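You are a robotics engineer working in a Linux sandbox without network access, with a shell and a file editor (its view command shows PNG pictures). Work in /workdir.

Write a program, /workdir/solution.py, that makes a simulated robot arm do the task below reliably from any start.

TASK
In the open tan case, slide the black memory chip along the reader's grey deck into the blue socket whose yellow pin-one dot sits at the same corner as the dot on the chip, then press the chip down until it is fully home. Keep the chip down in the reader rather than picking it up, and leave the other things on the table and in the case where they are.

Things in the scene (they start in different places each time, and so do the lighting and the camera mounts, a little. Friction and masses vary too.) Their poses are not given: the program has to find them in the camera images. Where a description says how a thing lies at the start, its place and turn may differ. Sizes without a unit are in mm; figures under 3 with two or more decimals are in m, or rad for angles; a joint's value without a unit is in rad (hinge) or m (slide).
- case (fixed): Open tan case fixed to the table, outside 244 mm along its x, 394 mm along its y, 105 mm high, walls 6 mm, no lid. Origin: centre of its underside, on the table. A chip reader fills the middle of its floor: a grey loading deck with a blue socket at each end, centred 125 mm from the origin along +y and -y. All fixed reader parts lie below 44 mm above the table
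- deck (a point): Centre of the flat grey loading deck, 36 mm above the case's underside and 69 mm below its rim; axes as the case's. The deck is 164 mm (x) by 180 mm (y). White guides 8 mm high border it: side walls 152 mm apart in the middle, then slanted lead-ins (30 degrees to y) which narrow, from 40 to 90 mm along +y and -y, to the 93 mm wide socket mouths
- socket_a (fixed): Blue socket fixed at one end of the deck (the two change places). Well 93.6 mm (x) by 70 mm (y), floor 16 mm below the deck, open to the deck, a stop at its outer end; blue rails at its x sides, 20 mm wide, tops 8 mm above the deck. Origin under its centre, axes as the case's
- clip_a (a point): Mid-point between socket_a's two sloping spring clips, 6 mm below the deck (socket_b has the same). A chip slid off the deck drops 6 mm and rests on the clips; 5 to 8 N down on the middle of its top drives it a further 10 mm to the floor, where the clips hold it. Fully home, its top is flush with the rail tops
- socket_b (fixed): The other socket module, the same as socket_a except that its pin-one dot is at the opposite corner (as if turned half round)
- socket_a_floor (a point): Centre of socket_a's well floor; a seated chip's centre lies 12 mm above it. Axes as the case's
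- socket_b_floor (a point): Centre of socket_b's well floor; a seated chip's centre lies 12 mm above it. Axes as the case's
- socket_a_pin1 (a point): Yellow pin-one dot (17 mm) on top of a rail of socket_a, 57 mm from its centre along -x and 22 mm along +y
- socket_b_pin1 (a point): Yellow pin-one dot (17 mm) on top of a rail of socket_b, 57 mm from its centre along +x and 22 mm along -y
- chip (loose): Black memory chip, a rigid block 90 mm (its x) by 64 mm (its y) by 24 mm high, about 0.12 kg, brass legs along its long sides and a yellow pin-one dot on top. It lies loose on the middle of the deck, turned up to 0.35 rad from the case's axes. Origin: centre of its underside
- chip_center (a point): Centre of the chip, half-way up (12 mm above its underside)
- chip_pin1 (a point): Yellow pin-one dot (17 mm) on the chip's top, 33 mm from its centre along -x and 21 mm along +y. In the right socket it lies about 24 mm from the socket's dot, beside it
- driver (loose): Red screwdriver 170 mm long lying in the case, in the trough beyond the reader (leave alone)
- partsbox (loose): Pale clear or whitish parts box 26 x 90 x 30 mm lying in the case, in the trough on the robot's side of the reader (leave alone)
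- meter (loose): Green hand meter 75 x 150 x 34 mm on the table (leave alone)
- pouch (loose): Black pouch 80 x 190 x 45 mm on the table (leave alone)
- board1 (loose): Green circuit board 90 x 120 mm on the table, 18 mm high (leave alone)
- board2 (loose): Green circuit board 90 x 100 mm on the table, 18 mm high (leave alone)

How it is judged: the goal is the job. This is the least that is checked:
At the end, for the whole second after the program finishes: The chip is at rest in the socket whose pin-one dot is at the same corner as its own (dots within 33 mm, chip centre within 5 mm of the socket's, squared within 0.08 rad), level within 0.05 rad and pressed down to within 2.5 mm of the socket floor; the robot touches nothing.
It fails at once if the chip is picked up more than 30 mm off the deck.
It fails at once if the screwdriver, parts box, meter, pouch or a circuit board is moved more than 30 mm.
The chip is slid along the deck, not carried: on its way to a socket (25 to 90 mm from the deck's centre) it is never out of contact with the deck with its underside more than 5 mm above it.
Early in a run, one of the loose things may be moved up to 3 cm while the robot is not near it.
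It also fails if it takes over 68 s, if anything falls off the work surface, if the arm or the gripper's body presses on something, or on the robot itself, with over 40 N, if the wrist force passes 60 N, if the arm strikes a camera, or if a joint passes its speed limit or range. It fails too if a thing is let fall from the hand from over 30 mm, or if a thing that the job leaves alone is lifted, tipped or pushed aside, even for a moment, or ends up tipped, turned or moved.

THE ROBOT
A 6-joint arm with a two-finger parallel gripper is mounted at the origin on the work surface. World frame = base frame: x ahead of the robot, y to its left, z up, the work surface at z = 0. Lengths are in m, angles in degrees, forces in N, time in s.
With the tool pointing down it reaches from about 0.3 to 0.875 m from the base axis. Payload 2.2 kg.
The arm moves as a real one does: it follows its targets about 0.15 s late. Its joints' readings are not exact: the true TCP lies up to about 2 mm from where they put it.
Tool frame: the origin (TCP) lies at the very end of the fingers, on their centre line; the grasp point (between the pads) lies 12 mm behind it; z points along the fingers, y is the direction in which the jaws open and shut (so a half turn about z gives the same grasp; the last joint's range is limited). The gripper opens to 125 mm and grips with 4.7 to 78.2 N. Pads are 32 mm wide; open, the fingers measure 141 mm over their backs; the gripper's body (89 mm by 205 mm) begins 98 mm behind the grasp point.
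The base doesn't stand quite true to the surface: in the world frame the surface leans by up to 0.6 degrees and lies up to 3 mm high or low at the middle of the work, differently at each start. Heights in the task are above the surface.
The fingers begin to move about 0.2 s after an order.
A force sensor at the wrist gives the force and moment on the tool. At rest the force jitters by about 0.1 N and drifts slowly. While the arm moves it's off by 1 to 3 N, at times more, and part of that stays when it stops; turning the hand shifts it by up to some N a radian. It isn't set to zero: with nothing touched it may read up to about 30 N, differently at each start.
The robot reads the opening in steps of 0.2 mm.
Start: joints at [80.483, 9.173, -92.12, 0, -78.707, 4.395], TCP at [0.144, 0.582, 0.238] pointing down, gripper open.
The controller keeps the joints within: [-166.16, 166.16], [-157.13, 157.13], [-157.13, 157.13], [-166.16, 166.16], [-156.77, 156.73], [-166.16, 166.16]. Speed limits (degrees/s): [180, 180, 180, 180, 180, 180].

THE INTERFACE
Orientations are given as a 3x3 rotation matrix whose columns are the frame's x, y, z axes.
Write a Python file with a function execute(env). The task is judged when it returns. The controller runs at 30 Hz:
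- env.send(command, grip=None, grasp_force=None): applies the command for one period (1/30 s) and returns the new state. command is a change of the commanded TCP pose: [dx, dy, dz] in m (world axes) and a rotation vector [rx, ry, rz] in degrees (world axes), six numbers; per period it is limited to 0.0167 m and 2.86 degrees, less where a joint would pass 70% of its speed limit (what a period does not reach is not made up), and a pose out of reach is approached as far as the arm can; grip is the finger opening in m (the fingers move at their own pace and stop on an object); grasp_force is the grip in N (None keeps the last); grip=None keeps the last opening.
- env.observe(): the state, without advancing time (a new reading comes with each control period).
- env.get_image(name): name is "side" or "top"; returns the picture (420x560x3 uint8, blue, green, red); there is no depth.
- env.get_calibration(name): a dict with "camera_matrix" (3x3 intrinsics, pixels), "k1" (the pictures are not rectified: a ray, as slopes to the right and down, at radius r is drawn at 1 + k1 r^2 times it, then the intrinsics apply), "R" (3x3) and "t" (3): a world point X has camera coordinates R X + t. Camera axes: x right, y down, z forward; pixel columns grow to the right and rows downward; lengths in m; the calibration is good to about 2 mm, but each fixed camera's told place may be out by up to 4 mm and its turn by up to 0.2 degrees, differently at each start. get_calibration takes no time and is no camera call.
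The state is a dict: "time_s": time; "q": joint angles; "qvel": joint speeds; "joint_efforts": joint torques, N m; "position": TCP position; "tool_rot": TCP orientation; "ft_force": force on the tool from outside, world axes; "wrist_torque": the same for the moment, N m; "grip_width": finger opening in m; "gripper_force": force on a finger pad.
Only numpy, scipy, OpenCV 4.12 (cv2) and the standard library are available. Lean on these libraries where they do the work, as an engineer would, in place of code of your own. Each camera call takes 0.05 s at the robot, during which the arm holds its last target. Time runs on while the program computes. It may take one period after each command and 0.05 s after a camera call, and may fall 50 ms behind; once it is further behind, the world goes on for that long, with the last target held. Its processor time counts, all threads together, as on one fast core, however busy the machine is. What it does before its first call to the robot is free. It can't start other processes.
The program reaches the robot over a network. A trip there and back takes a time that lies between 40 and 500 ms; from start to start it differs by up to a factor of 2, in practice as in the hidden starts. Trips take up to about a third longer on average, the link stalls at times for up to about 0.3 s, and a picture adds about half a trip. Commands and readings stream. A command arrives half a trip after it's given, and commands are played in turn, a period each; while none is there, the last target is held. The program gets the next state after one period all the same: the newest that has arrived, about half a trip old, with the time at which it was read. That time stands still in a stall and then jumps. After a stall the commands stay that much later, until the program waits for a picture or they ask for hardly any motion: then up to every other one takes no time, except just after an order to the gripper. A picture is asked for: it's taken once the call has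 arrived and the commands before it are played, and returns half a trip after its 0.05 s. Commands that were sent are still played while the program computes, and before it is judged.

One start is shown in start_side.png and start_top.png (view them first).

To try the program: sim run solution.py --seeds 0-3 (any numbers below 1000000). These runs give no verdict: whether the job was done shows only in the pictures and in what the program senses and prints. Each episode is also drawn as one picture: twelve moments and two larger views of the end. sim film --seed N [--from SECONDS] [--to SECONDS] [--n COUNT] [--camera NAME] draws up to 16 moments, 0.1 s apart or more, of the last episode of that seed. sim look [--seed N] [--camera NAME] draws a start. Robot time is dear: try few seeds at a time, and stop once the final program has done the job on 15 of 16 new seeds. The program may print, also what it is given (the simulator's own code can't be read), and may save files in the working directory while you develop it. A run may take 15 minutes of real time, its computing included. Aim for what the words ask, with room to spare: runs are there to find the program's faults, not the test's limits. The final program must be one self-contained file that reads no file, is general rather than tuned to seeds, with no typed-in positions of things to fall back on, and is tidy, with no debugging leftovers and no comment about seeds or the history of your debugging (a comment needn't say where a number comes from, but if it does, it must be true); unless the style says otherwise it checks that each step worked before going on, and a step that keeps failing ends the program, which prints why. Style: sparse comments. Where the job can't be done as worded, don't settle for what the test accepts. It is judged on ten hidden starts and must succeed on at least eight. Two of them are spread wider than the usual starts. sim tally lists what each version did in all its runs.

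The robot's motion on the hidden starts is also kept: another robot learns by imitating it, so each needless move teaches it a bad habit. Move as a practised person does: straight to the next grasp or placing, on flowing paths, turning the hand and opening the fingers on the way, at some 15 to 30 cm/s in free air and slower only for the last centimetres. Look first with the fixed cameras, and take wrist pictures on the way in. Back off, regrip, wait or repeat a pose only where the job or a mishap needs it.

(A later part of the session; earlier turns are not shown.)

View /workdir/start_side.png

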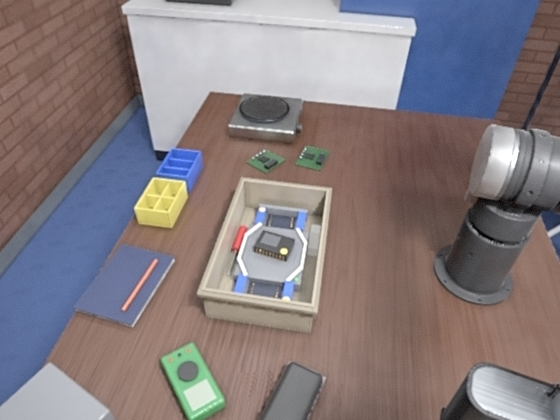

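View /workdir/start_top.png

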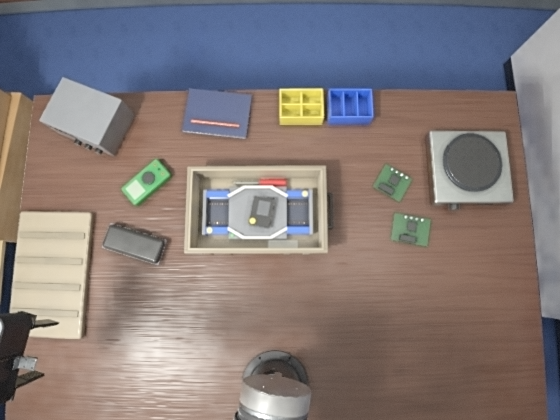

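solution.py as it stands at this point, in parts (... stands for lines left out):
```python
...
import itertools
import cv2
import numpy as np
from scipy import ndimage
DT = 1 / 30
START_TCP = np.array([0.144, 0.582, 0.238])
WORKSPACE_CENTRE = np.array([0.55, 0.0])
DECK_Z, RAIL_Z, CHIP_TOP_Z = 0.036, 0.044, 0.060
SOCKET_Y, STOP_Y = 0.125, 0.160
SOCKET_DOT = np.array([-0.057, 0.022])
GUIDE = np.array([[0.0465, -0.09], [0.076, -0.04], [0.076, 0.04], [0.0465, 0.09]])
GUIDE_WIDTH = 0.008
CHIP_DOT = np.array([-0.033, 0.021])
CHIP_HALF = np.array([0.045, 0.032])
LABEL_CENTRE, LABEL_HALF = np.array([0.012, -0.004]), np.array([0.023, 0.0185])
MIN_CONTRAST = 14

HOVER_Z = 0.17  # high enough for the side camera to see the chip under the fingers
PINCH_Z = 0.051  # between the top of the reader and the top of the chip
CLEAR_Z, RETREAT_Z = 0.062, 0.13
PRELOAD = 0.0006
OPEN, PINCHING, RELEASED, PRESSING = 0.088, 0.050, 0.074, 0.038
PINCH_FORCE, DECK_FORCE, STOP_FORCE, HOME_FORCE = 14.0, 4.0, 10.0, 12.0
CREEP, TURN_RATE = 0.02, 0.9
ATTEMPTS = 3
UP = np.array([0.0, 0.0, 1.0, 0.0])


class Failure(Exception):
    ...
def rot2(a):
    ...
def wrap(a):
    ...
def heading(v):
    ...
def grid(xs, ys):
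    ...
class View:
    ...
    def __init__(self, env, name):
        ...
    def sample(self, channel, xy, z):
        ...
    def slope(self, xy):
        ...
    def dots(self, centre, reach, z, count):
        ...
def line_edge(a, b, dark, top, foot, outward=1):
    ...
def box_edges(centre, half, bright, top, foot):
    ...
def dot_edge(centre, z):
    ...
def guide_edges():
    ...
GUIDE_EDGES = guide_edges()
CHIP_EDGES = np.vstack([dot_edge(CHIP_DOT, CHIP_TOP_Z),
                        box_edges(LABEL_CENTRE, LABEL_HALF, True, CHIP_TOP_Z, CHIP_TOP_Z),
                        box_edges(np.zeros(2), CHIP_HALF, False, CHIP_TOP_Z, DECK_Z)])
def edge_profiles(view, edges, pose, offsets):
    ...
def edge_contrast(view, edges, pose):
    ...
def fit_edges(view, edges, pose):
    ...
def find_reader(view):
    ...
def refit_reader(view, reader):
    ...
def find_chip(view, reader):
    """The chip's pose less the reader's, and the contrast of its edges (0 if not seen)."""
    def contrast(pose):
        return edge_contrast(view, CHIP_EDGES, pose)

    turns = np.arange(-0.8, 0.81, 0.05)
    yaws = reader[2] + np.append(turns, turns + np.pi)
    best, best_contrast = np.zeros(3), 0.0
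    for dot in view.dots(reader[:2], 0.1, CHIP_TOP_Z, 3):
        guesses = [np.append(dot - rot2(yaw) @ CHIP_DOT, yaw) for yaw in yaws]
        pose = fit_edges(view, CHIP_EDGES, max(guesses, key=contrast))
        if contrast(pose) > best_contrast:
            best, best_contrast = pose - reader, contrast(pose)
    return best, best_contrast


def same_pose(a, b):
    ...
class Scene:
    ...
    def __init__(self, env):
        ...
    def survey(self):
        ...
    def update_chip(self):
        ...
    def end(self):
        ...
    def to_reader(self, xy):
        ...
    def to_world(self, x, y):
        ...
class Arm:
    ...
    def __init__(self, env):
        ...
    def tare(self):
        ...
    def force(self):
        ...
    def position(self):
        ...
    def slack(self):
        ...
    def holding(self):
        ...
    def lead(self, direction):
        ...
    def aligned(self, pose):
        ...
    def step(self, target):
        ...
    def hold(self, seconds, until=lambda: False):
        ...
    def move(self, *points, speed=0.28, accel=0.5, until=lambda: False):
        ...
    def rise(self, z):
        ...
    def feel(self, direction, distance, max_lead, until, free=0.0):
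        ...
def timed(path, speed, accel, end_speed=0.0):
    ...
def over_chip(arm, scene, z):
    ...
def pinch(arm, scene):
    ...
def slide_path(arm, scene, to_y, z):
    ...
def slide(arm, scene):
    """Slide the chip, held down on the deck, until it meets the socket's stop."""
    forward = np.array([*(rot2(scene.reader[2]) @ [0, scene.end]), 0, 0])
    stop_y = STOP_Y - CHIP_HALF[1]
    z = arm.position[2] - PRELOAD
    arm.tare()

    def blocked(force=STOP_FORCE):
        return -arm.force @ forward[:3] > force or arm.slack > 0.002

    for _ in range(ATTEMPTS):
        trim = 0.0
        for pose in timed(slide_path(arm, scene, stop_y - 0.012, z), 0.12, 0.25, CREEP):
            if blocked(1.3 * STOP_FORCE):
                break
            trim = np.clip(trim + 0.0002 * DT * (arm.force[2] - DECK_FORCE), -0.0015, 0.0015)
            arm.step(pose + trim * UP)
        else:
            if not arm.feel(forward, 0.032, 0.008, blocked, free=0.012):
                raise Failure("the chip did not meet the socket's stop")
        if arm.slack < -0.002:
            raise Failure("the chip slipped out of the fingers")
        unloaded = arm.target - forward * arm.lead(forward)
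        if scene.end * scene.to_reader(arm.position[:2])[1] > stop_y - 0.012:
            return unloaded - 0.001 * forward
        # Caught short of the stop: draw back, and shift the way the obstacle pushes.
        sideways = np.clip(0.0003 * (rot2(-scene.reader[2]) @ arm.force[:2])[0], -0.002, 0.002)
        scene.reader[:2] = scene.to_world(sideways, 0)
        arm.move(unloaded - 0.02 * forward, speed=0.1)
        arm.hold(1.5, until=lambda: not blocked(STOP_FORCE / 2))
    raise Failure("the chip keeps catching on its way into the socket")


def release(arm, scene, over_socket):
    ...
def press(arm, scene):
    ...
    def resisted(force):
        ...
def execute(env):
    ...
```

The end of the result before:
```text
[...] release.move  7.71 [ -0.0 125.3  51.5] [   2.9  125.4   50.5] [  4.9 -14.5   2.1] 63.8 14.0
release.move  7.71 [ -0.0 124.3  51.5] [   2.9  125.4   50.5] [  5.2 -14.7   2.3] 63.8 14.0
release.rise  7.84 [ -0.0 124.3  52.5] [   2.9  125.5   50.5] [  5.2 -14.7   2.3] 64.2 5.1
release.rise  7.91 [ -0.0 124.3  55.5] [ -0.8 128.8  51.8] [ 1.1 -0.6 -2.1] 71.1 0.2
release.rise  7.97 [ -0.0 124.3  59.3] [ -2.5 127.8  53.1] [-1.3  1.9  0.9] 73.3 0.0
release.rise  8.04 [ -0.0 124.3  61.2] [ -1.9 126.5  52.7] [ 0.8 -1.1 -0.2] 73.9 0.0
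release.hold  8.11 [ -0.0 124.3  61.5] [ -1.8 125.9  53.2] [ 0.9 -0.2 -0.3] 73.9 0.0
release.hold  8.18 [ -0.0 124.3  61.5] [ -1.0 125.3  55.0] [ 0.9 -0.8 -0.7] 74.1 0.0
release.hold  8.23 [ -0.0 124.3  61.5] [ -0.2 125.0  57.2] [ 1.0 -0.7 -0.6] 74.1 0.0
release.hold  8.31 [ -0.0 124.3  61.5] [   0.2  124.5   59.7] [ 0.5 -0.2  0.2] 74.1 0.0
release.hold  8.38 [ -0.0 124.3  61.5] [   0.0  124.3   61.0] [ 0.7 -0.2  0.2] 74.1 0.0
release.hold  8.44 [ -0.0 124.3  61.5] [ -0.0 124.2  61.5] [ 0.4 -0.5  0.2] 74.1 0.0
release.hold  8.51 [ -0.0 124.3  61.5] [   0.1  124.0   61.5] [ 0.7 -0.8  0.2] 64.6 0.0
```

```bash
cd /workdir; sim film --seed 41 --from 0.4 --to 6.4 --n 16 --camera side
```

```text
picture: /workdir/pics/part_0_41.png
```

View /workdir/pics/part_0_41.png

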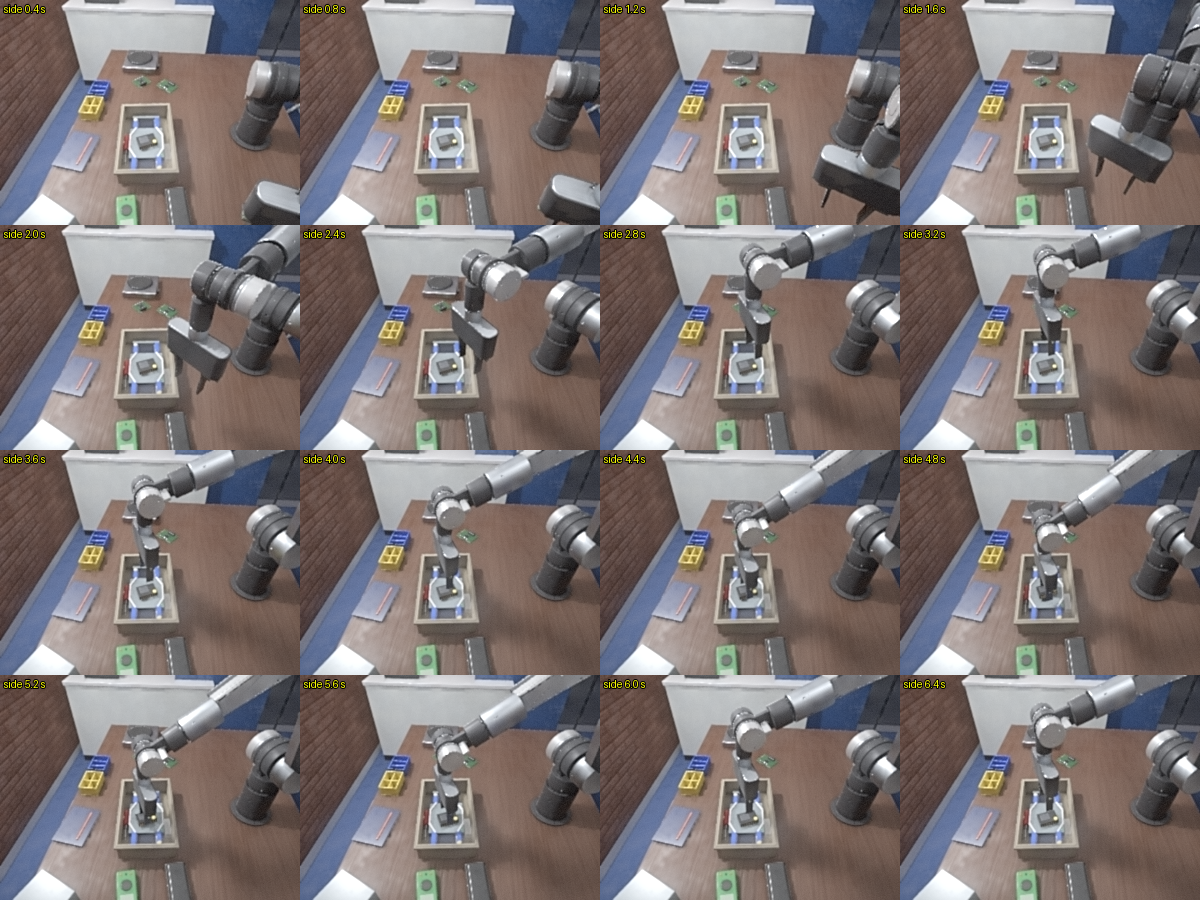

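```bash
cd /workdir; python3 - <<'E'
s=open('solution.py').read()
def rep(a,b):
    global s
    assert s.count(a)==1,a
    s=s.replace(a,b)
rep("PINCH_FORCE, DECK_FORCE, STOP_FORCE, HOME_FORCE = 14.0, 4.0, 10.0, 12.0","PINCH_FORCE, STOP_FORCE, HOME_FORCE = 14.0, 10.0, 12.0\nDECK_FORCE_RANGE = (5.0, 9.0)")
rep("""            trim = np.clip(trim + 0.0002 * DT * (arm.force[2] - DECK_FORCE), -0.0015, 0.0015)
""","""            excess = arm.force[2] - np.clip(arm.force[2], *DECK_FORCE_RANGE)
            trim = np.clip(trim + 0.0002 * DT * excess, -0.0015, 0.0015)
""")
rep("PRELOAD = 0.0006","PRELOAD = 0.0006  # keeps the pinched chip pressed on the deck")
rep('''"""The chip's pose less the reader's, and the contrast of its edges (0 if not seen)."""''','''"""The chip's pose minus the reader's, and the contrast of its edges (0 if not seen)."""''')
rep('''"""Slide the chip, held down on the deck, until it meets the socket's stop."""''','''"""Slide the chip, held down on the deck, to the socket's stop; returns the hand's pose there."""''')
open('solution.py','w').write(s)
E
sed -n '1,32p;135,480p' solution.py; sim run solution.py --seeds 100-107
```

```text
"""Slide the memory chip along the deck into its matching socket and press it home."""
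import itertools

import cv2
import numpy as np
from scipy import ndimage

DT = 1 / 30
START_TCP = np.array([0.144, 0.582, 0.238])
WORKSPACE_CENTRE = np.array([0.55, 0.0])

DECK_Z, RAIL_Z, CHIP_TOP_Z = 0.036, 0.044, 0.060
SOCKET_Y, STOP_Y = 0.125, 0.160
SOCKET_DOT = np.array([-0.057, 0.022])
GUIDE = np.array([[0.0465, -0.09], [0.076, -0.04], [0.076, 0.04], [0.0465, 0.09]])
GUIDE_WIDTH = 0.008
CHIP_DOT = np.array([-0.033, 0.021])
CHIP_HALF = np.array([0.045, 0.032])
LABEL_CENTRE, LABEL_HALF = np.array([0.012, -0.004]), np.array([0.023, 0.0185])
MIN_CONTRAST = 14

HOVER_Z = 0.17  # high enough for the side camera to see the chip under the fingers
PINCH_Z = 0.051  # between the top of the reader and the top of the chip
CLEAR_Z, RETREAT_Z = 0.062, 0.13
PRELOAD = 0.0006  # keeps the pinched chip pressed on the deck
OPEN, PINCHING, RELEASED, PRESSING = 0.088, 0.050, 0.074, 0.038
PINCH_FORCE, STOP_FORCE, HOME_FORCE = 14.0, 10.0, 12.0
DECK_FORCE_RANGE = (5.0, 9.0)
CREEP, TURN_RATE = 0.02, 0.9
ATTEMPTS = 3
UP = np.array([0.0, 0.0, 1.0, 0.0])


def edge_contrast(view, edges, pose):
    sides = edge_profiles(view, edges, pose, np.array([-0.002, 0.002]))
    return np.clip(sides[:, 0] - sides[:, 1], -30, 30).mean()


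def fit_edges(view, edges, pose):
    """Refine a pose (x, y, yaw) until the model's edges lie on the picture's."""
    offsets = np.linspace(-0.0045, 0.0045, 19)
    middles = (offsets[1:] + offsets[:-1]) / 2
    x, y, nx, ny = edges[:, :4].T
    jacobian = np.column_stack([nx, ny, x * ny - y * nx])
    for _ in range(10):
        fall = np.maximum(-np.diff(edge_profiles(view, edges, pose, offsets)), 0)
        miss = fall ** 2 @ middles / ((fall ** 2).sum(1) + 1e-6)
        weight = np.minimum(fall.sum(1) / 40, 1) / np.hypot(1, miss / 0.0015)
        step = np.linalg.lstsq(jacobian * weight[:, None], miss * weight, rcond=None)[0]
        pose = pose + [*(rot2(pose[2]) @ step[:2]), step[2]]
    return pose


def find_reader(view):
    """The reader's pose, and its end (+1 or -1 along y) whose socket has the dot at -x, +y.

    The reader looks the same turned half round, so either of its two yaws will do.
    """
    rails = grid([-0.057, 0.057], [-0.135, -0.125, -0.115, 0.115, 0.125, 0.135])
    spots = view.dots(WORKSPACE_CENTRE, 0.5, RAIL_Z, 40)
    best, best_contrast = None, MIN_CONTRAST
    for end in (1, -1):
        dot = SOCKET_DOT + [0, end * SOCKET_Y]
        edges = np.vstack([GUIDE_EDGES, dot_edge(dot, RAIL_Z), dot_edge(-dot, RAIL_Z)])
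        for a, b in itertools.combinations(spots, 2):
            if abs(np.hypot(*(a - b)) - 2 * np.hypot(*dot)) > 0.012:
                continue
            pose = np.append((a + b) / 2, heading(a - b) - heading(dot))
            if np.median(view.sample(view.blue, pose[:2] + rails @ rot2(pose[2]).T, RAIL_Z)) < 20:
                continue
            pose = fit_edges(view, edges, pose)
            contrast = edge_contrast(view, edges, pose)
            if contrast > best_contrast:
                best, best_contrast = (pose, end), contrast
    return best


def refit_reader(view, reader):
    """The reader's pose as another camera sees it."""
    axis = np.arange(-0.018, 0.019, 0.003)
    guesses = [reader + [x, y, 0] for x in axis for y in axis]
    best = max(guesses, key=lambda pose: edge_contrast(view, GUIDE_EDGES, pose))
    return fit_edges(view, GUIDE_EDGES, best)


def find_chip(view, reader):
    """The chip's pose minus the reader's, and the contrast of its edges (0 if not seen)."""
    def contrast(pose):
        return edge_contrast(view, CHIP_EDGES, pose)

    turns = np.arange(-0.8, 0.81, 0.05)
    yaws = reader[2] + np.append(turns, turns + np.pi)
    best, best_contrast = np.zeros(3), 0.0
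    for dot in view.dots(reader[:2], 0.1, CHIP_TOP_Z, 3):
        guesses = [np.append(dot - rot2(yaw) @ CHIP_DOT, yaw) for yaw in yaws]
        pose = fit_edges(view, CHIP_EDGES, max(guesses, key=contrast))
        if contrast(pose) > best_contrast:
            best, best_contrast = pose - reader, contrast(pose)
    return best, best_contrast


def same_pose(a, b):
    return np.hypot(*(a - b)[:2]) < 0.004 and abs(a[2] - b[2]) < 0.1


class Scene:
    """The reader and the chip, as (x, y, yaw) in the world.

    Each camera measures the chip against the reader, so that its calibration error drops out.
    """

    def __init__(self, env):
        self.env = env
        if not any(self.survey() for _ in range(ATTEMPTS)):
            raise Failure("the reader and the chip were not found in the pictures")

    def survey(self):
        top, side = View(self.env, "top"), View(self.env, "side")
        found = find_reader(top)
        if found is None:
            return False
        self.top_reader, self.dot_end = found
        self.side_reader = refit_reader(side, self.top_reader)
        self.reader = (self.top_reader + self.side_reader) / 2
        # The views disagree partly through the table's height, partly through calibration.
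        parallax = side.slope(self.reader[:2]) - top.slope(self.reader[:2])
        rise = (self.side_reader - self.top_reader)[:2] @ parallax / (parallax @ parallax)
        self.height = np.clip(0.4 * rise, -0.002, 0.002)

        poses, contrasts = zip(find_chip(top, self.top_reader), find_chip(side, self.side_reader))
        if min(contrasts) > 0 and same_pose(*poses):
            self.chip = self.reader + np.average(poses, axis=0, weights=np.square(contrasts))
            return True
        self.chip = self.reader + poses[np.argmax(contrasts)]
        return max(contrasts) > MIN_CONTRAST

    def update_chip(self):
        """Look again, in case the chip has been moved; the top camera helps out in glare."""
        for name, reader in (("side", self.side_reader), ("top", self.top_reader)):
            pose, contrast = find_chip(View(self.env, name), reader)
            if contrast > 0 and same_pose(self.reader + pose, self.chip):
                return
            if contrast > MIN_CONTRAST:
                self.chip = self.reader + pose
                return

    @property
    def end(self):
        """The end of the reader (+1 or -1 along its y) whose dot is at the chip's corner."""
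        return self.dot_end * np.sign(np.cos(self.chip[2] - self.reader[2]))

    def to_reader(self, xy):
        return rot2(-self.reader[2]) @ (xy - self.reader[:2])

    def to_world(self, x, y):
        return self.reader[:2] + rot2(self.reader[2]) @ [x, y]


class Arm:
    """Keeps the commanded pose (x, y, z, yaw) of a hand that points down."""

    def __init__(self, env):
        self.env = env
        self.state = env.observe()
        # At first the arm sags below its target, so the reading is not the commanded pose.
        self.target = np.append(START_TCP, heading(self.state["tool_rot"][:, 0]))
        self.yaw_from_base = self.target[3] - heading(START_TCP)
        self.opening = None
        self.tare()

    def tare(self):
        self.zero = np.array(self.state["ft_force"])

    @property
    def force(self):
        return self.state["ft_force"] - self.zero

    @property
    def position(self):
        return np.asarray(self.state["position"])

    @property
    def slack(self):
        """The finger opening less the chip's width."""
        return self.state["grip_width"] - 2 * CHIP_HALF[1]

    @property
    def holding(self):
        return self.state["gripper_force"] > PINCH_FORCE / 2 and abs(self.slack) < 0.0015

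    def lead(self, direction):
        return (self.target[:3] - self.position) @ direction[:3]

    def aligned(self, pose):
        """Of the hand's two yaws with the jaws along this pose's y, the one that spares the last joint."""
        neutral = heading(pose) + self.yaw_from_base
        return pose[2] + np.pi * np.round((neutral - pose[2]) / np.pi)

    def step(self, target):
        change = target - self.target
        self.state = self.env.send([*change[:3], 0, 0, np.degrees(change[3])], self.opening, PINCH_FORCE)
        self.target = target

    def hold(self, seconds, until=lambda: False):
        for _ in range(round(seconds / DT)):
            if until():
                return True
            self.step(self.target)
        return until()

    def move(self, *points, speed=0.28, accel=0.5, until=lambda: False):
        """Follow the Bezier curve with these control points; True if the condition cut it short."""
        u = np.linspace(0, 1, 100)[:, None]
        curve = [self.target, *points]
        while len(curve) > 1:
            curve = [a + u * (b - a) for a, b in itertools.pairwise(curve)]
        for pose in timed(curve[0], speed, accel):
            if until():
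                return True
            self.step(pose)
        return False

    def rise(self, z):
        self.move(self.target + (z - self.target[2]) * UP)

    def feel(self, direction, distance, max_lead, until, free=0.0):
        """Advance until the condition holds; False if distance is used up first.

        Beyond the free distance the target stays within about max_lead of the last
        reading, which bounds the contact force however late the readings come.
        """
        start = self.target
        while (gone := (self.target - start) @ direction) < distance:
            if until():
                return True
            speed = np.clip(0.04 * (1 - self.lead(direction) / max_lead), 0.0015, CREEP)
            self.step(self.target + direction * (CREEP if gone < free else speed) * DT)
        return False


def timed(path, speed, accel, end_speed=0.0):
    """A pose per control period along path, with a trapezoidal speed profile."""
    steps = np.diff(path, axis=0)
    lengths = np.maximum(np.linalg.norm(steps[:, :3], axis=1), np.abs(steps[:, 3]) * speed / TURN_RATE)
    along = np.append(0, np.cumsum(lengths + 1e-9))
    s = np.linspace(0, along[-1], 1000)
    v = np.minimum(speed, np.sqrt(np.minimum(2 * accel * s, end_speed ** 2 + 2 * accel * s[::-1])))
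    t = np.append(0, np.cumsum(2 * np.diff(s) / (v[1:] + v[:-1])))
    ticks = np.interp(np.linspace(0, t[-1], int(t[-1] / DT) + 2)[1:], t, s)
    return np.column_stack([np.interp(ticks, along, column) for column in path.T])


def over_chip(arm, scene, z):
    return np.array([*scene.chip[:2], z, arm.aligned(scene.chip)])


def pinch(arm, scene):
    """Close the fingers lightly on the chip's long sides, where it lies."""
    arm.opening = OPEN
    arm.move(over_chip(arm, scene, arm.target[2]), over_chip(arm, scene, HOVER_Z))
    for attempt in range(ATTEMPTS):
        if attempt:
            arm.opening = OPEN
            arm.hold(0.2)
            arm.rise(HOVER_Z)
        scene.update_chip()
        arm.tare()
        above, low = over_chip(arm, scene, 0.12), over_chip(arm, scene, PINCH_Z + scene.height)
        if arm.move(above, above, low, speed=0.2, accel=0.3, until=lambda: arm.force[2] > 10):
            continue
        arm.opening = PINCHING
        arm.hold(2.0, until=lambda: arm.force[2] > 10 or arm.slack < -0.002 or arm.holding)
        if arm.holding and arm.force[2] < 10:
            return
    raise Failure("the fingers did not close on the chip")


def slide_path(arm, scene, to_y, z):
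    """Along the deck, squared and centred before the lead-ins narrow."""
    x0, y0 = scene.to_reader(arm.target[:2]) * [1, scene.end]
    ys = np.linspace(y0, max(to_y, y0 + 0.001), 200)
    askew = np.clip(1 - (ys - y0) / max(0.05 - y0, 0.015), 0, 1) ** 2
    yaw = arm.target[3] + wrap(2 * (scene.reader[2] - arm.target[3])) / 2
    return np.array([[*scene.to_world(a * x0, scene.end * y), z, yaw + a * (arm.target[3] - yaw)]
                     for a, y in zip(askew, ys)])


def slide(arm, scene):
    """Slide the chip, held down on the deck, to the socket's stop; returns the hand's pose there."""
    forward = np.array([*(rot2(scene.reader[2]) @ [0, scene.end]), 0, 0])
    stop_y = STOP_Y - CHIP_HALF[1]
    z = arm.position[2] - PRELOAD
    arm.tare()

    def blocked(force=STOP_FORCE):
        return -arm.force @ forward[:3] > force or arm.slack > 0.002

    for _ in range(ATTEMPTS):
        trim = 0.0
        for pose in timed(slide_path(arm, scene, stop_y - 0.012, z), 0.12, 0.25, CREEP):
            if blocked(1.3 * STOP_FORCE):
                break
            excess = arm.force[2] - np.clip(arm.force[2], *DECK_FORCE_RANGE)
            trim = np.clip(trim + 0.0002 * DT * excess, -0.0015, 0.0015)
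            arm.step(pose + trim * UP)
        else:
            if not arm.feel(forward, 0.032, 0.008, blocked, free=0.012):
                raise Failure("the chip did not meet the socket's stop")
        if arm.slack < -0.002:
            raise Failure("the chip slipped out of the fingers")
        unloaded = arm.target - forward * arm.lead(forward)
        if scene.end * scene.to_reader(arm.position[:2])[1] > stop_y - 0.012:
            return unloaded - 0.001 * forward
        # Caught short of the stop: draw back, and shift the way the obstacle pushes.
        sideways = np.clip(0.0003 * (rot2(-scene.reader[2]) @ arm.force[:2])[0], -0.002, 0.002)
        scene.reader[:2] = scene.to_world(sideways, 0)
        arm.move(unloaded - 0.02 * forward, speed=0.1)
        arm.hold(1.5, until=lambda: not blocked(STOP_FORCE / 2))
    raise Failure("the chip keeps catching on its way into the socket")


def release(arm, scene, over_socket):
    """Leave the chip on the clips, and bring the fingertips together above it."""
    arm.opening = RELEASED
    arm.move(over_socket)
    arm.rise(CLEAR_Z + scene.height)
    if not arm.hold(2.0, until=lambda: arm.slack > 0.004):
        raise Failure("the fingers did not open")
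    arm.opening = PRESSING
    if not arm.hold(2.0, until=lambda: arm.slack < -0.003):
        raise Failure("the fingers did not close above the chip")


def press(arm, scene):
    """Press until the chip, having given way on the clips, stands on the floor."""
    home_z = RAIL_Z + scene.height
    loaded_heights = set()
    arm.tare()

    def resisted(force):
        if arm.force[2] > 1.5:
            loaded_heights.add(round(arm.position[2] * 1000))
        return arm.force[2] > force

    for force in (HOME_FORCE, 2 * HOME_FORCE):
        if not arm.feel(-UP, arm.target[2] - home_z + 0.014, 0.0045, lambda: resisted(force)):
            raise Failure("the fingers met no chip in the socket")
        proud, stroke_mm = arm.position[2] - home_z, len(loaded_heights)
        if proud < 0.002 or (proud < 0.007 and stroke_mm >= 7):
            return
    raise Failure("the chip does not go down to the socket's floor")


def execute(env):
    arm = Arm(env)
    try:
        scene = Scene(env)
        pinch(arm, scene)
        over_socket = slide(arm, scene)
        release(arm, scene, over_socket)
        press(arm, scene)
        print("The chip is home.")
    except Failure as failure:
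        print(f"Stopped: {failure}.")
        if arm.opening == PINCHING:
            arm.opening = RELEASED
            arm.hold(0.3)
    if arm.target[2] < RETREAT_Z:
        arm.rise(RETREAT_Z)
seed 100: ran (13.62 s)
  peaks (forces smoothed over 0.04 s; joint_speed as a share of its limit): {'wrist_N': 22.6, 'joint_speed': 0.31}
  printed:
    The chip is home.
seed 101: ran (13.75 s)
  peaks (forces smoothed over 0.04 s; joint_speed as a share of its limit): {'wrist_N': 17.51, 'joint_speed': 0.22}
  printed:
    The chip is home.
seed 102: ran (14.71 s)
  peaks (forces smoothed over 0.04 s; joint_speed as a share of its limit): {'wrist_N': 16.76, 'joint_speed': 0.23}
  printed:
    The chip is home.
seed 103: ran (13.43 s)
  peaks (forces smoothed over 0.04 s; joint_speed as a share of its limit): {'wrist_N': 26.83, 'joint_speed': 0.2}
  printed:
    The chip is home.
seed 104: ran (13.39 s)
  peaks (forces smoothed over 0.04 s; joint_speed as a share of its limit): {'wrist_N': 20.23, 'joint_speed': 0.2}
  printed:
    The chip is home.
seed 105: ran (12.99 s)
  peaks (forces smoothed over 0.04 s; joint_speed as a share of its limit): {'wrist_N': 21.05, 'joint_speed': 0.17}
  printed:
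    The chip is home.
seed 106: ran (13.47 s)
  peaks (forces smoothed over 0.04 s; joint_speed as a share of its limit): {'wrist_N': 21.81, 'joint_speed': 0.2}
  printed:
    The chip is home.
seed 107: ran (13.03 s, 0.05 s of it while the program computed)
  peaks (forces smoothed over 0.04 s; joint_speed as a share of its limit): {'wrist_N': 22.81, 'joint_speed': 0.21}
  printed:
    The chip is home.
seed 100 drawn, picture: /workdir/pics/film_50_100.png
seed 101 drawn, picture: /workdir/pics/film_50_101.png
seed 102 drawn, picture: /workdir/pics/film_50_102.png
seed 103 drawn, picture: /workdir/pics/film_50_103.png
seed 104 drawn, picture: /workdir/pics/film_50_104.png
seed 105 drawn, picture: /workdir/pics/film_50_105.png
seed 106 drawn, picture: /workdir/pics/film_50_106.png
seed 107 drawn, picture: /workdir/pics/film_50_107.png
8 run
```

```bash
cd /workdir; sim run solution.py --seeds 108-115 | grep -v drawn; python3 - <<'E'
import cv2,glob,numpy as np
for name,lo in(('e1',100),('e2',108)):
    T=[]
    for k in range(lo,lo+8):
        im=cv2.imread(glob.glob(f'pics/film_*_{k}.png')[0])[675:]
        a=np.hstack([im[130:290,190:410],im[170:330,780:1000]]);a=cv2.resize(a,None,fx=2.2,fy=2.2,interpolation=cv2.INTER_CUBIC)
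        cv2.putText(a,str(k),(5,25),0,.8,(0,255,255),2);T.append(a)
    cv2.imwrite(name+'.png',np.vstack([np.hstack(T[i:i+2]) for i in range(0,8,2)]))
E
```

View /workdir/e1.png

View /workdir/e2.png

```text
seed 108: ran (13.73 s, 0.07 s of it while the program computed)
  peaks (forces smoothed over 0.04 s; joint_speed as a share of its limit): {'wrist_N': 14.33, 'joint_speed': 0.2}
  printed:
    The chip is home.
seed 109: ran (13.48 s)
  peaks (forces smoothed over 0.04 s; joint_speed as a share of its limit): {'wrist_N': 21.91, 'joint_speed': 0.29}
  printed:
    The chip is home.
seed 110: ran (14.1 s)
  peaks (forces smoothed over 0.04 s; joint_speed as a share of its limit): {'wrist_N': 23.13, 'joint_speed': 0.19}
  printed:
    The chip is home.
seed 111: ran (13.49 s)
  peaks (forces smoothed over 0.04 s; joint_speed as a share of its limit): {'wrist_N': 24.79, 'joint_speed': 0.2}
  printed:
    The chip is home.
seed 112: ran (13.31 s, 0.07 s of it while the program computed)
  peaks (forces smoothed over 0.04 s; joint_speed as a share of its limit): {'wrist_N': 20.25, 'joint_speed': 0.19}
  printed:
    The chip is home.
seed 113: ran (12.92 s, 0.05 s of it while the program computed)
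  peaks (forces smoothed over 0.04 s; joint_speed as a share of its limit): {'wrist_N': 20.92, 'joint_speed': 0.2}
  printed:
    The chip is home.
seed 114: ran (13.68 s)
  peaks (forces smoothed over 0.04 s; joint_speed as a share of its limit): {'wrist_N': 21.72, 'joint_speed': 0.2}
  printed:
    The chip is home.
seed 115: ran (13.67 s)
  peaks (forces smoothed over 0.04 s; joint_speed as a share of its limit): {'wrist_N': 20.36, 'joint_speed': 0.2}
  printed:
    The chip is home.
8 run
```

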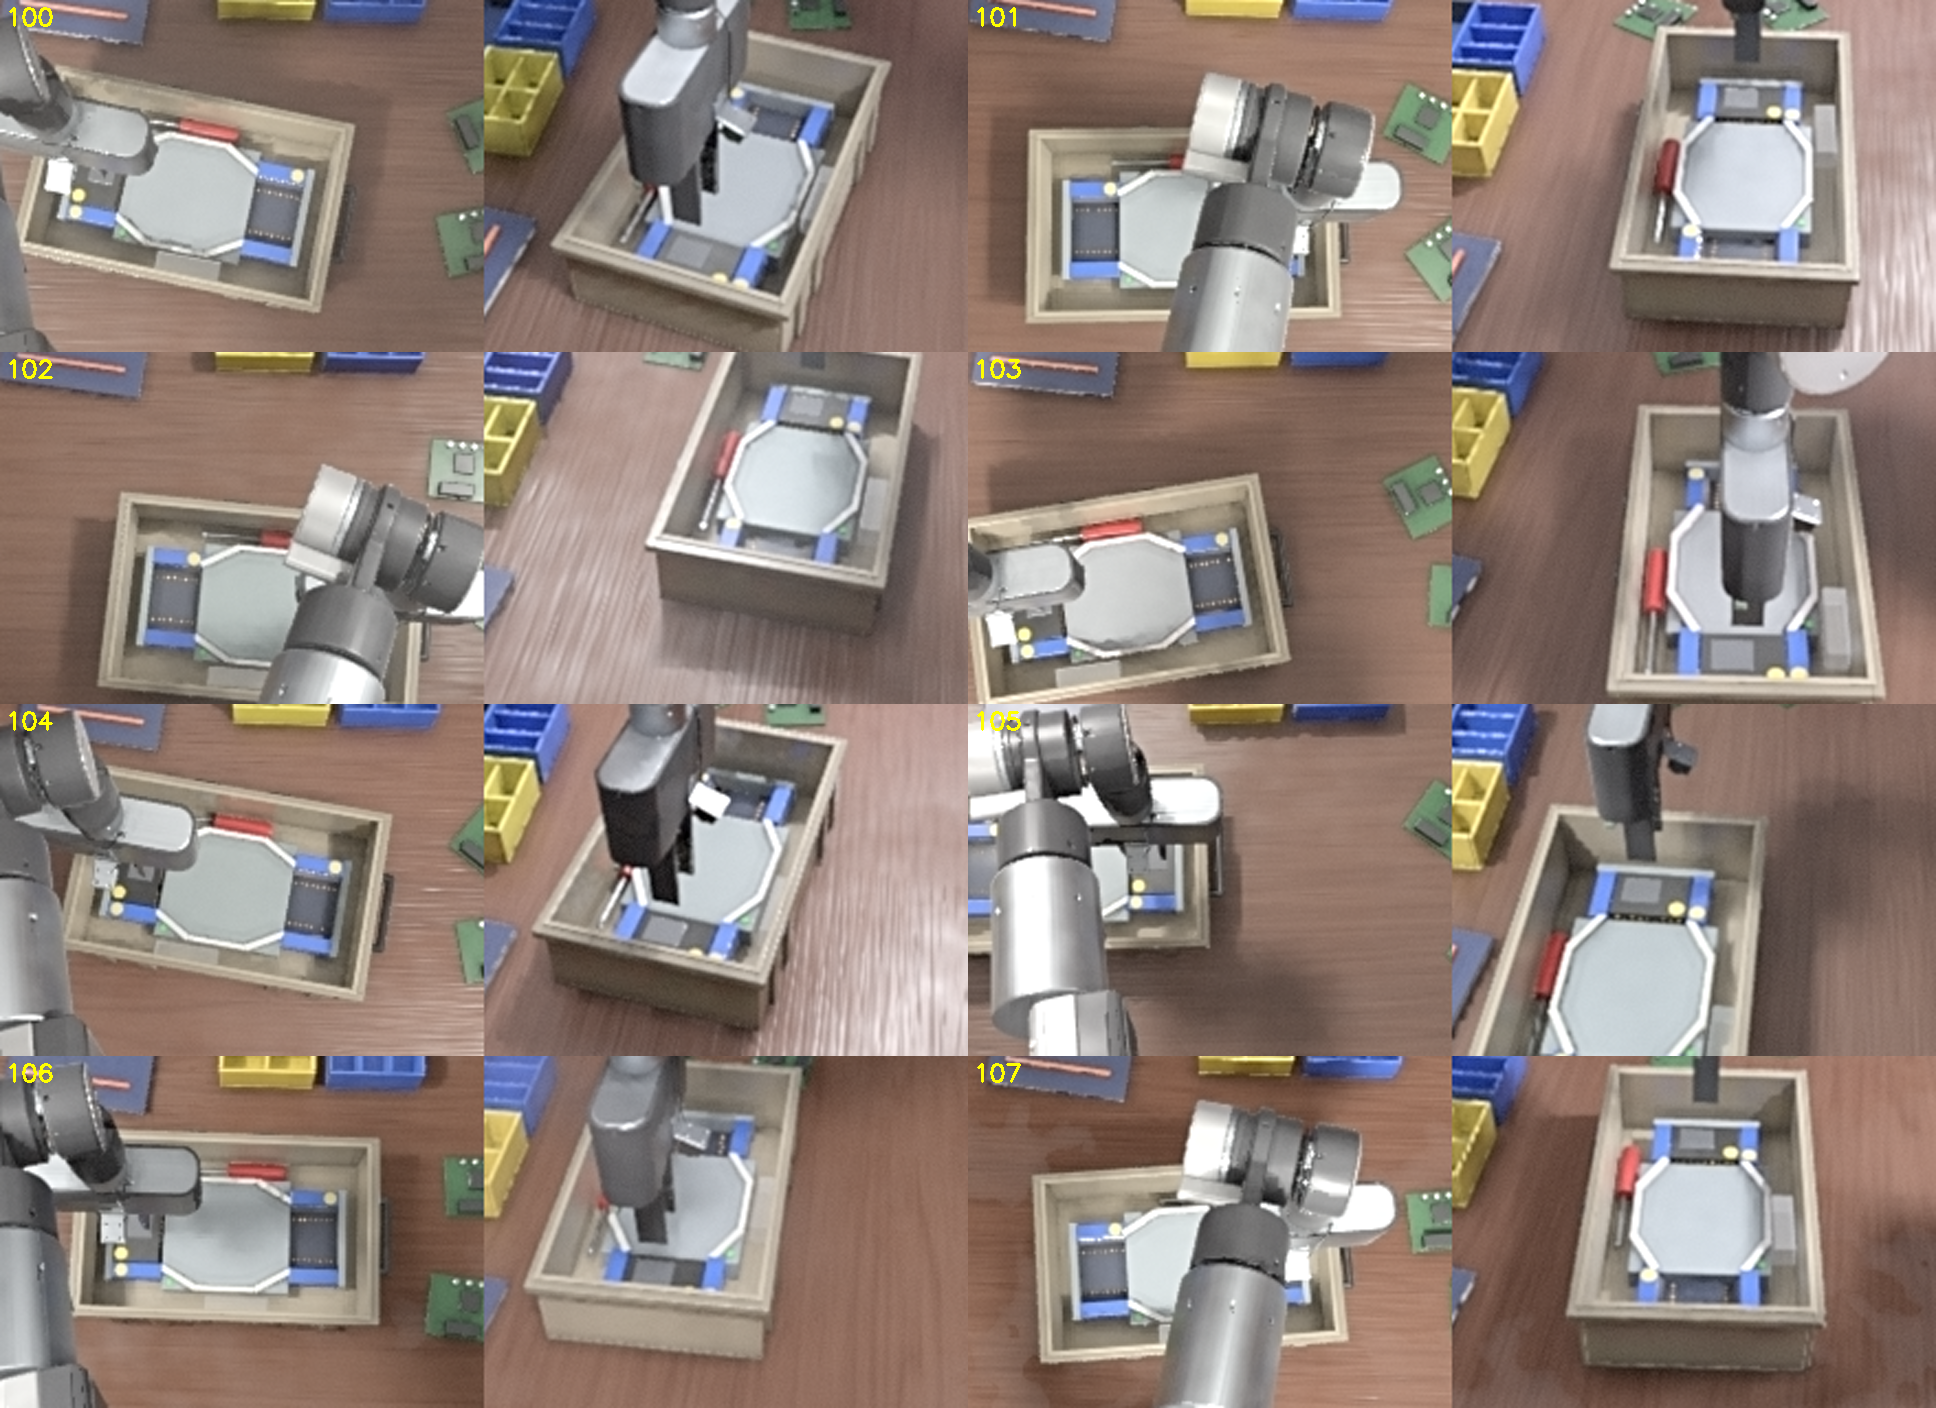

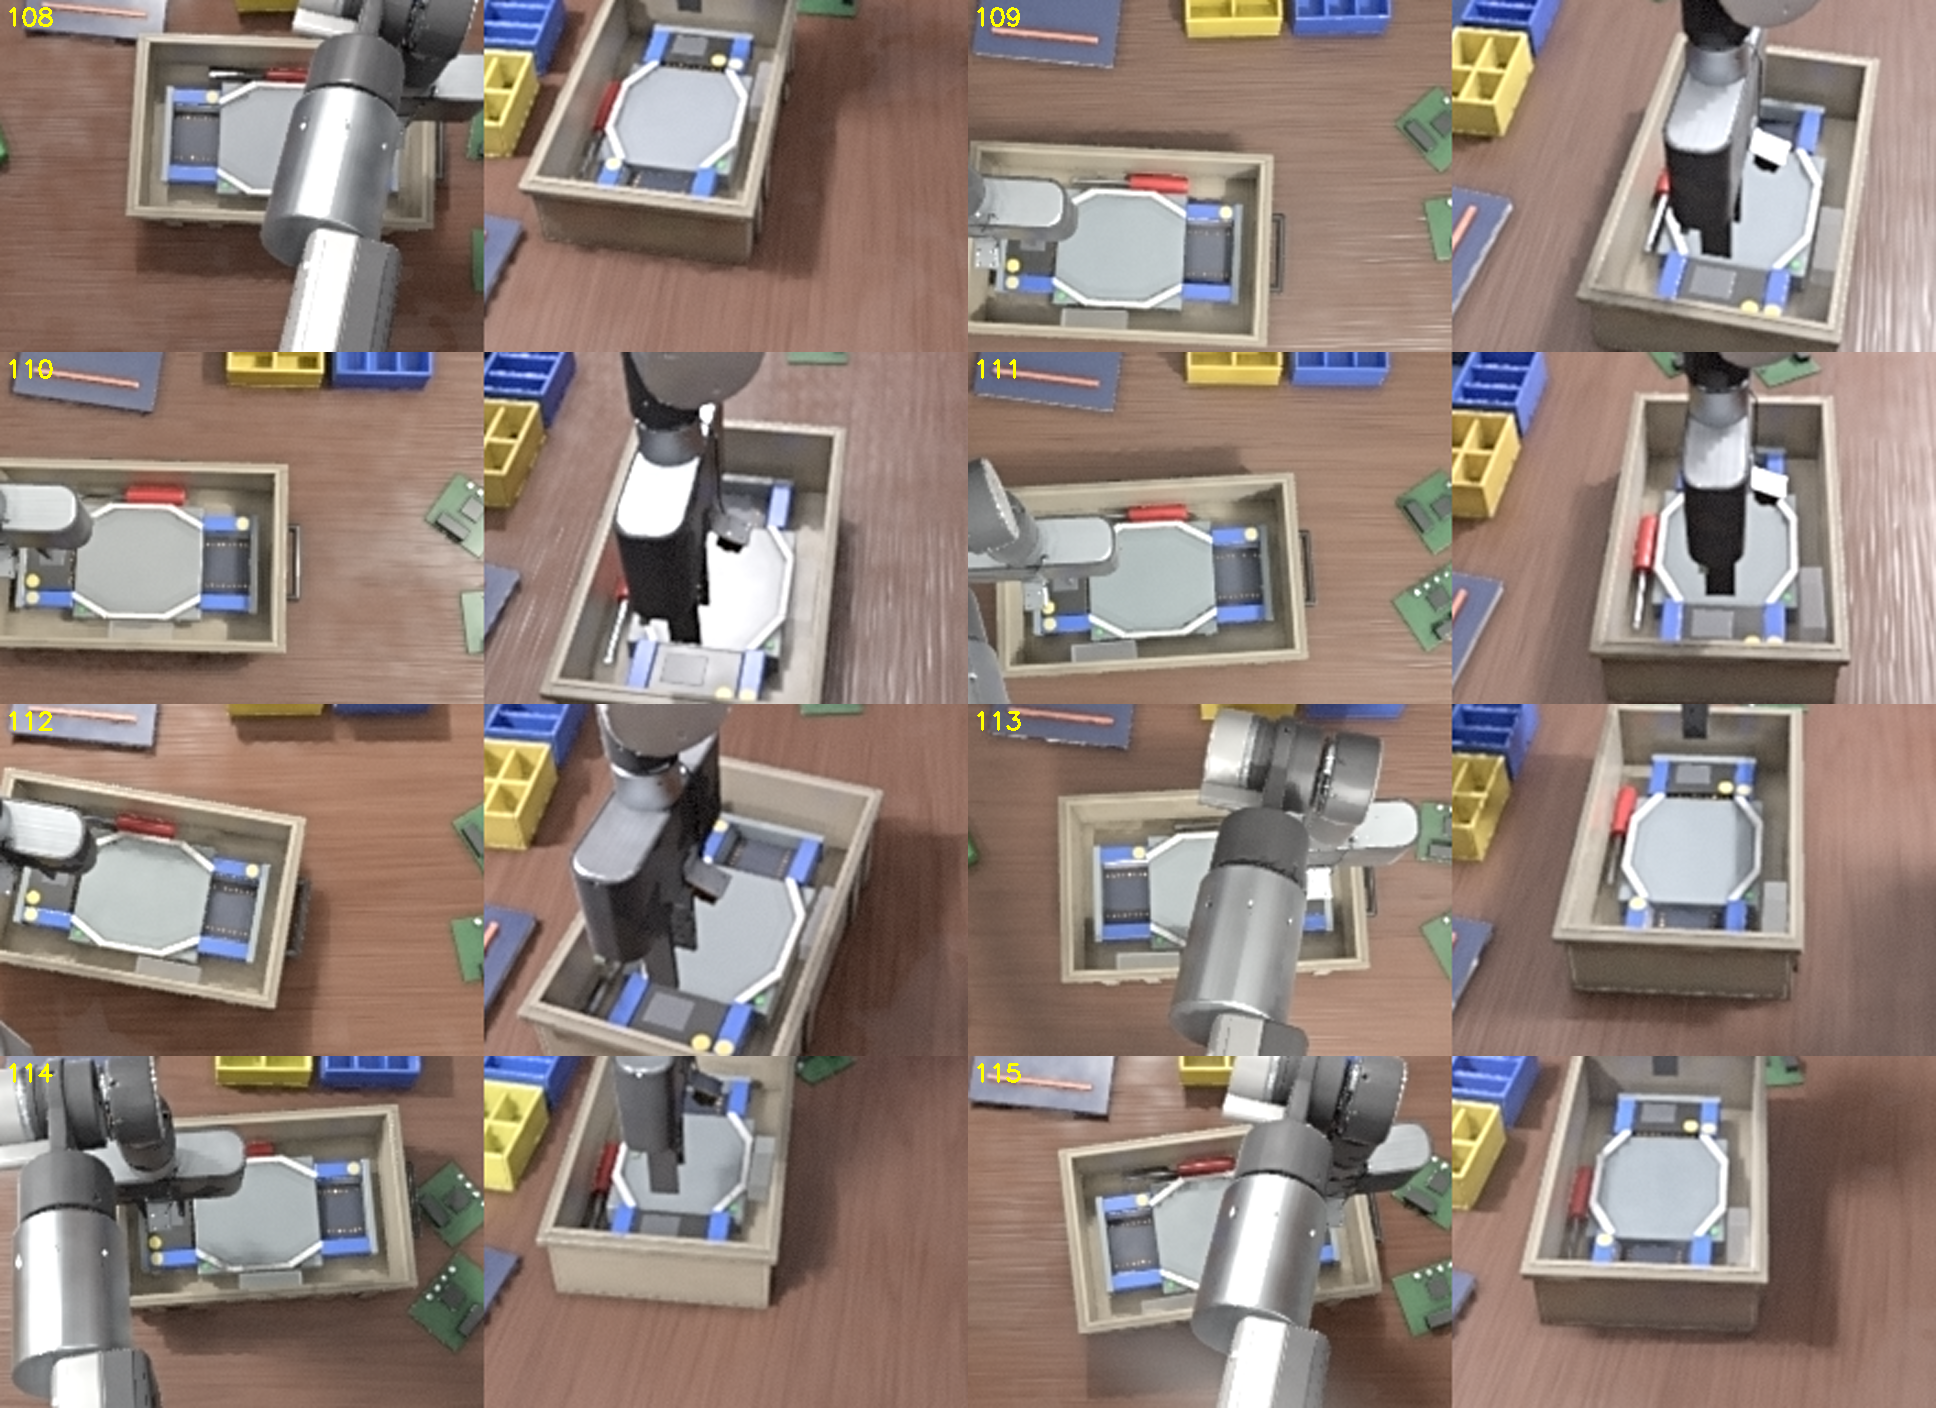

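```bash
cd /workdir; sim tally | tail -30; mkdir -p dev && mv an*.py dev?.py dev.py exp1* grab.py mont.py shim.py summ.py t?.py vis.py z.png e?.png data logs old dev/; rm -rf __pycache__; ls
```

```text
version 1, grab.py: 9 runs, on seeds 0-7,12; peak wrist force 1 N, highest fall 0 mm, largest shift of a thing to be left alone 0 mm
version 2, exp1.py: 1 runs, on seeds 2; peak wrist force 33 N, highest fall 2 mm, largest shift of a thing to be left alone 0 mm
version 3, dev.py: 2 runs, on seeds 4-5; peak wrist force 40 N, highest fall 2 mm, largest shift of a thing to be left alone 0 mm
version 4, dev.py: 4 runs, on seeds 10-13; peak wrist force 26 N, highest fall 0 mm, largest shift of a thing to be left alone 0 mm
version 5, grab.py: 20 runs, on seeds 20-39; peak wrist force 1 N, highest fall 0 mm, largest shift of a thing to be left alone 0 mm
version 6, dev.py: 3 runs, on seeds 10-12; peak wrist force 24 N, highest fall 0 mm, largest shift of a thing to be left alone 0 mm
version 7, devA.py: 1 runs, on seeds 40; peak wrist force 28 N, highest fall 0 mm, largest shift of a thing to be left alone 0 mm
version 8, devB.py: 1 runs, on seeds 41; peak wrist force 40 N, highest fall 8 mm, largest shift of a thing to be left alone 0 mm
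version 9, devC.py: 1 runs, on seeds 42; peak wrist force 16 N, highest fall 0 mm, largest shift of a thing to be left alone 0 mm
version 10, solution.py as it stands: 16 runs, on seeds 100-115; peak wrist force 27 N, highest fall 1 mm, largest shift of a thing to be left alone 0 mm
dev
pics
solution.py
start_side.png
start_top.png
```

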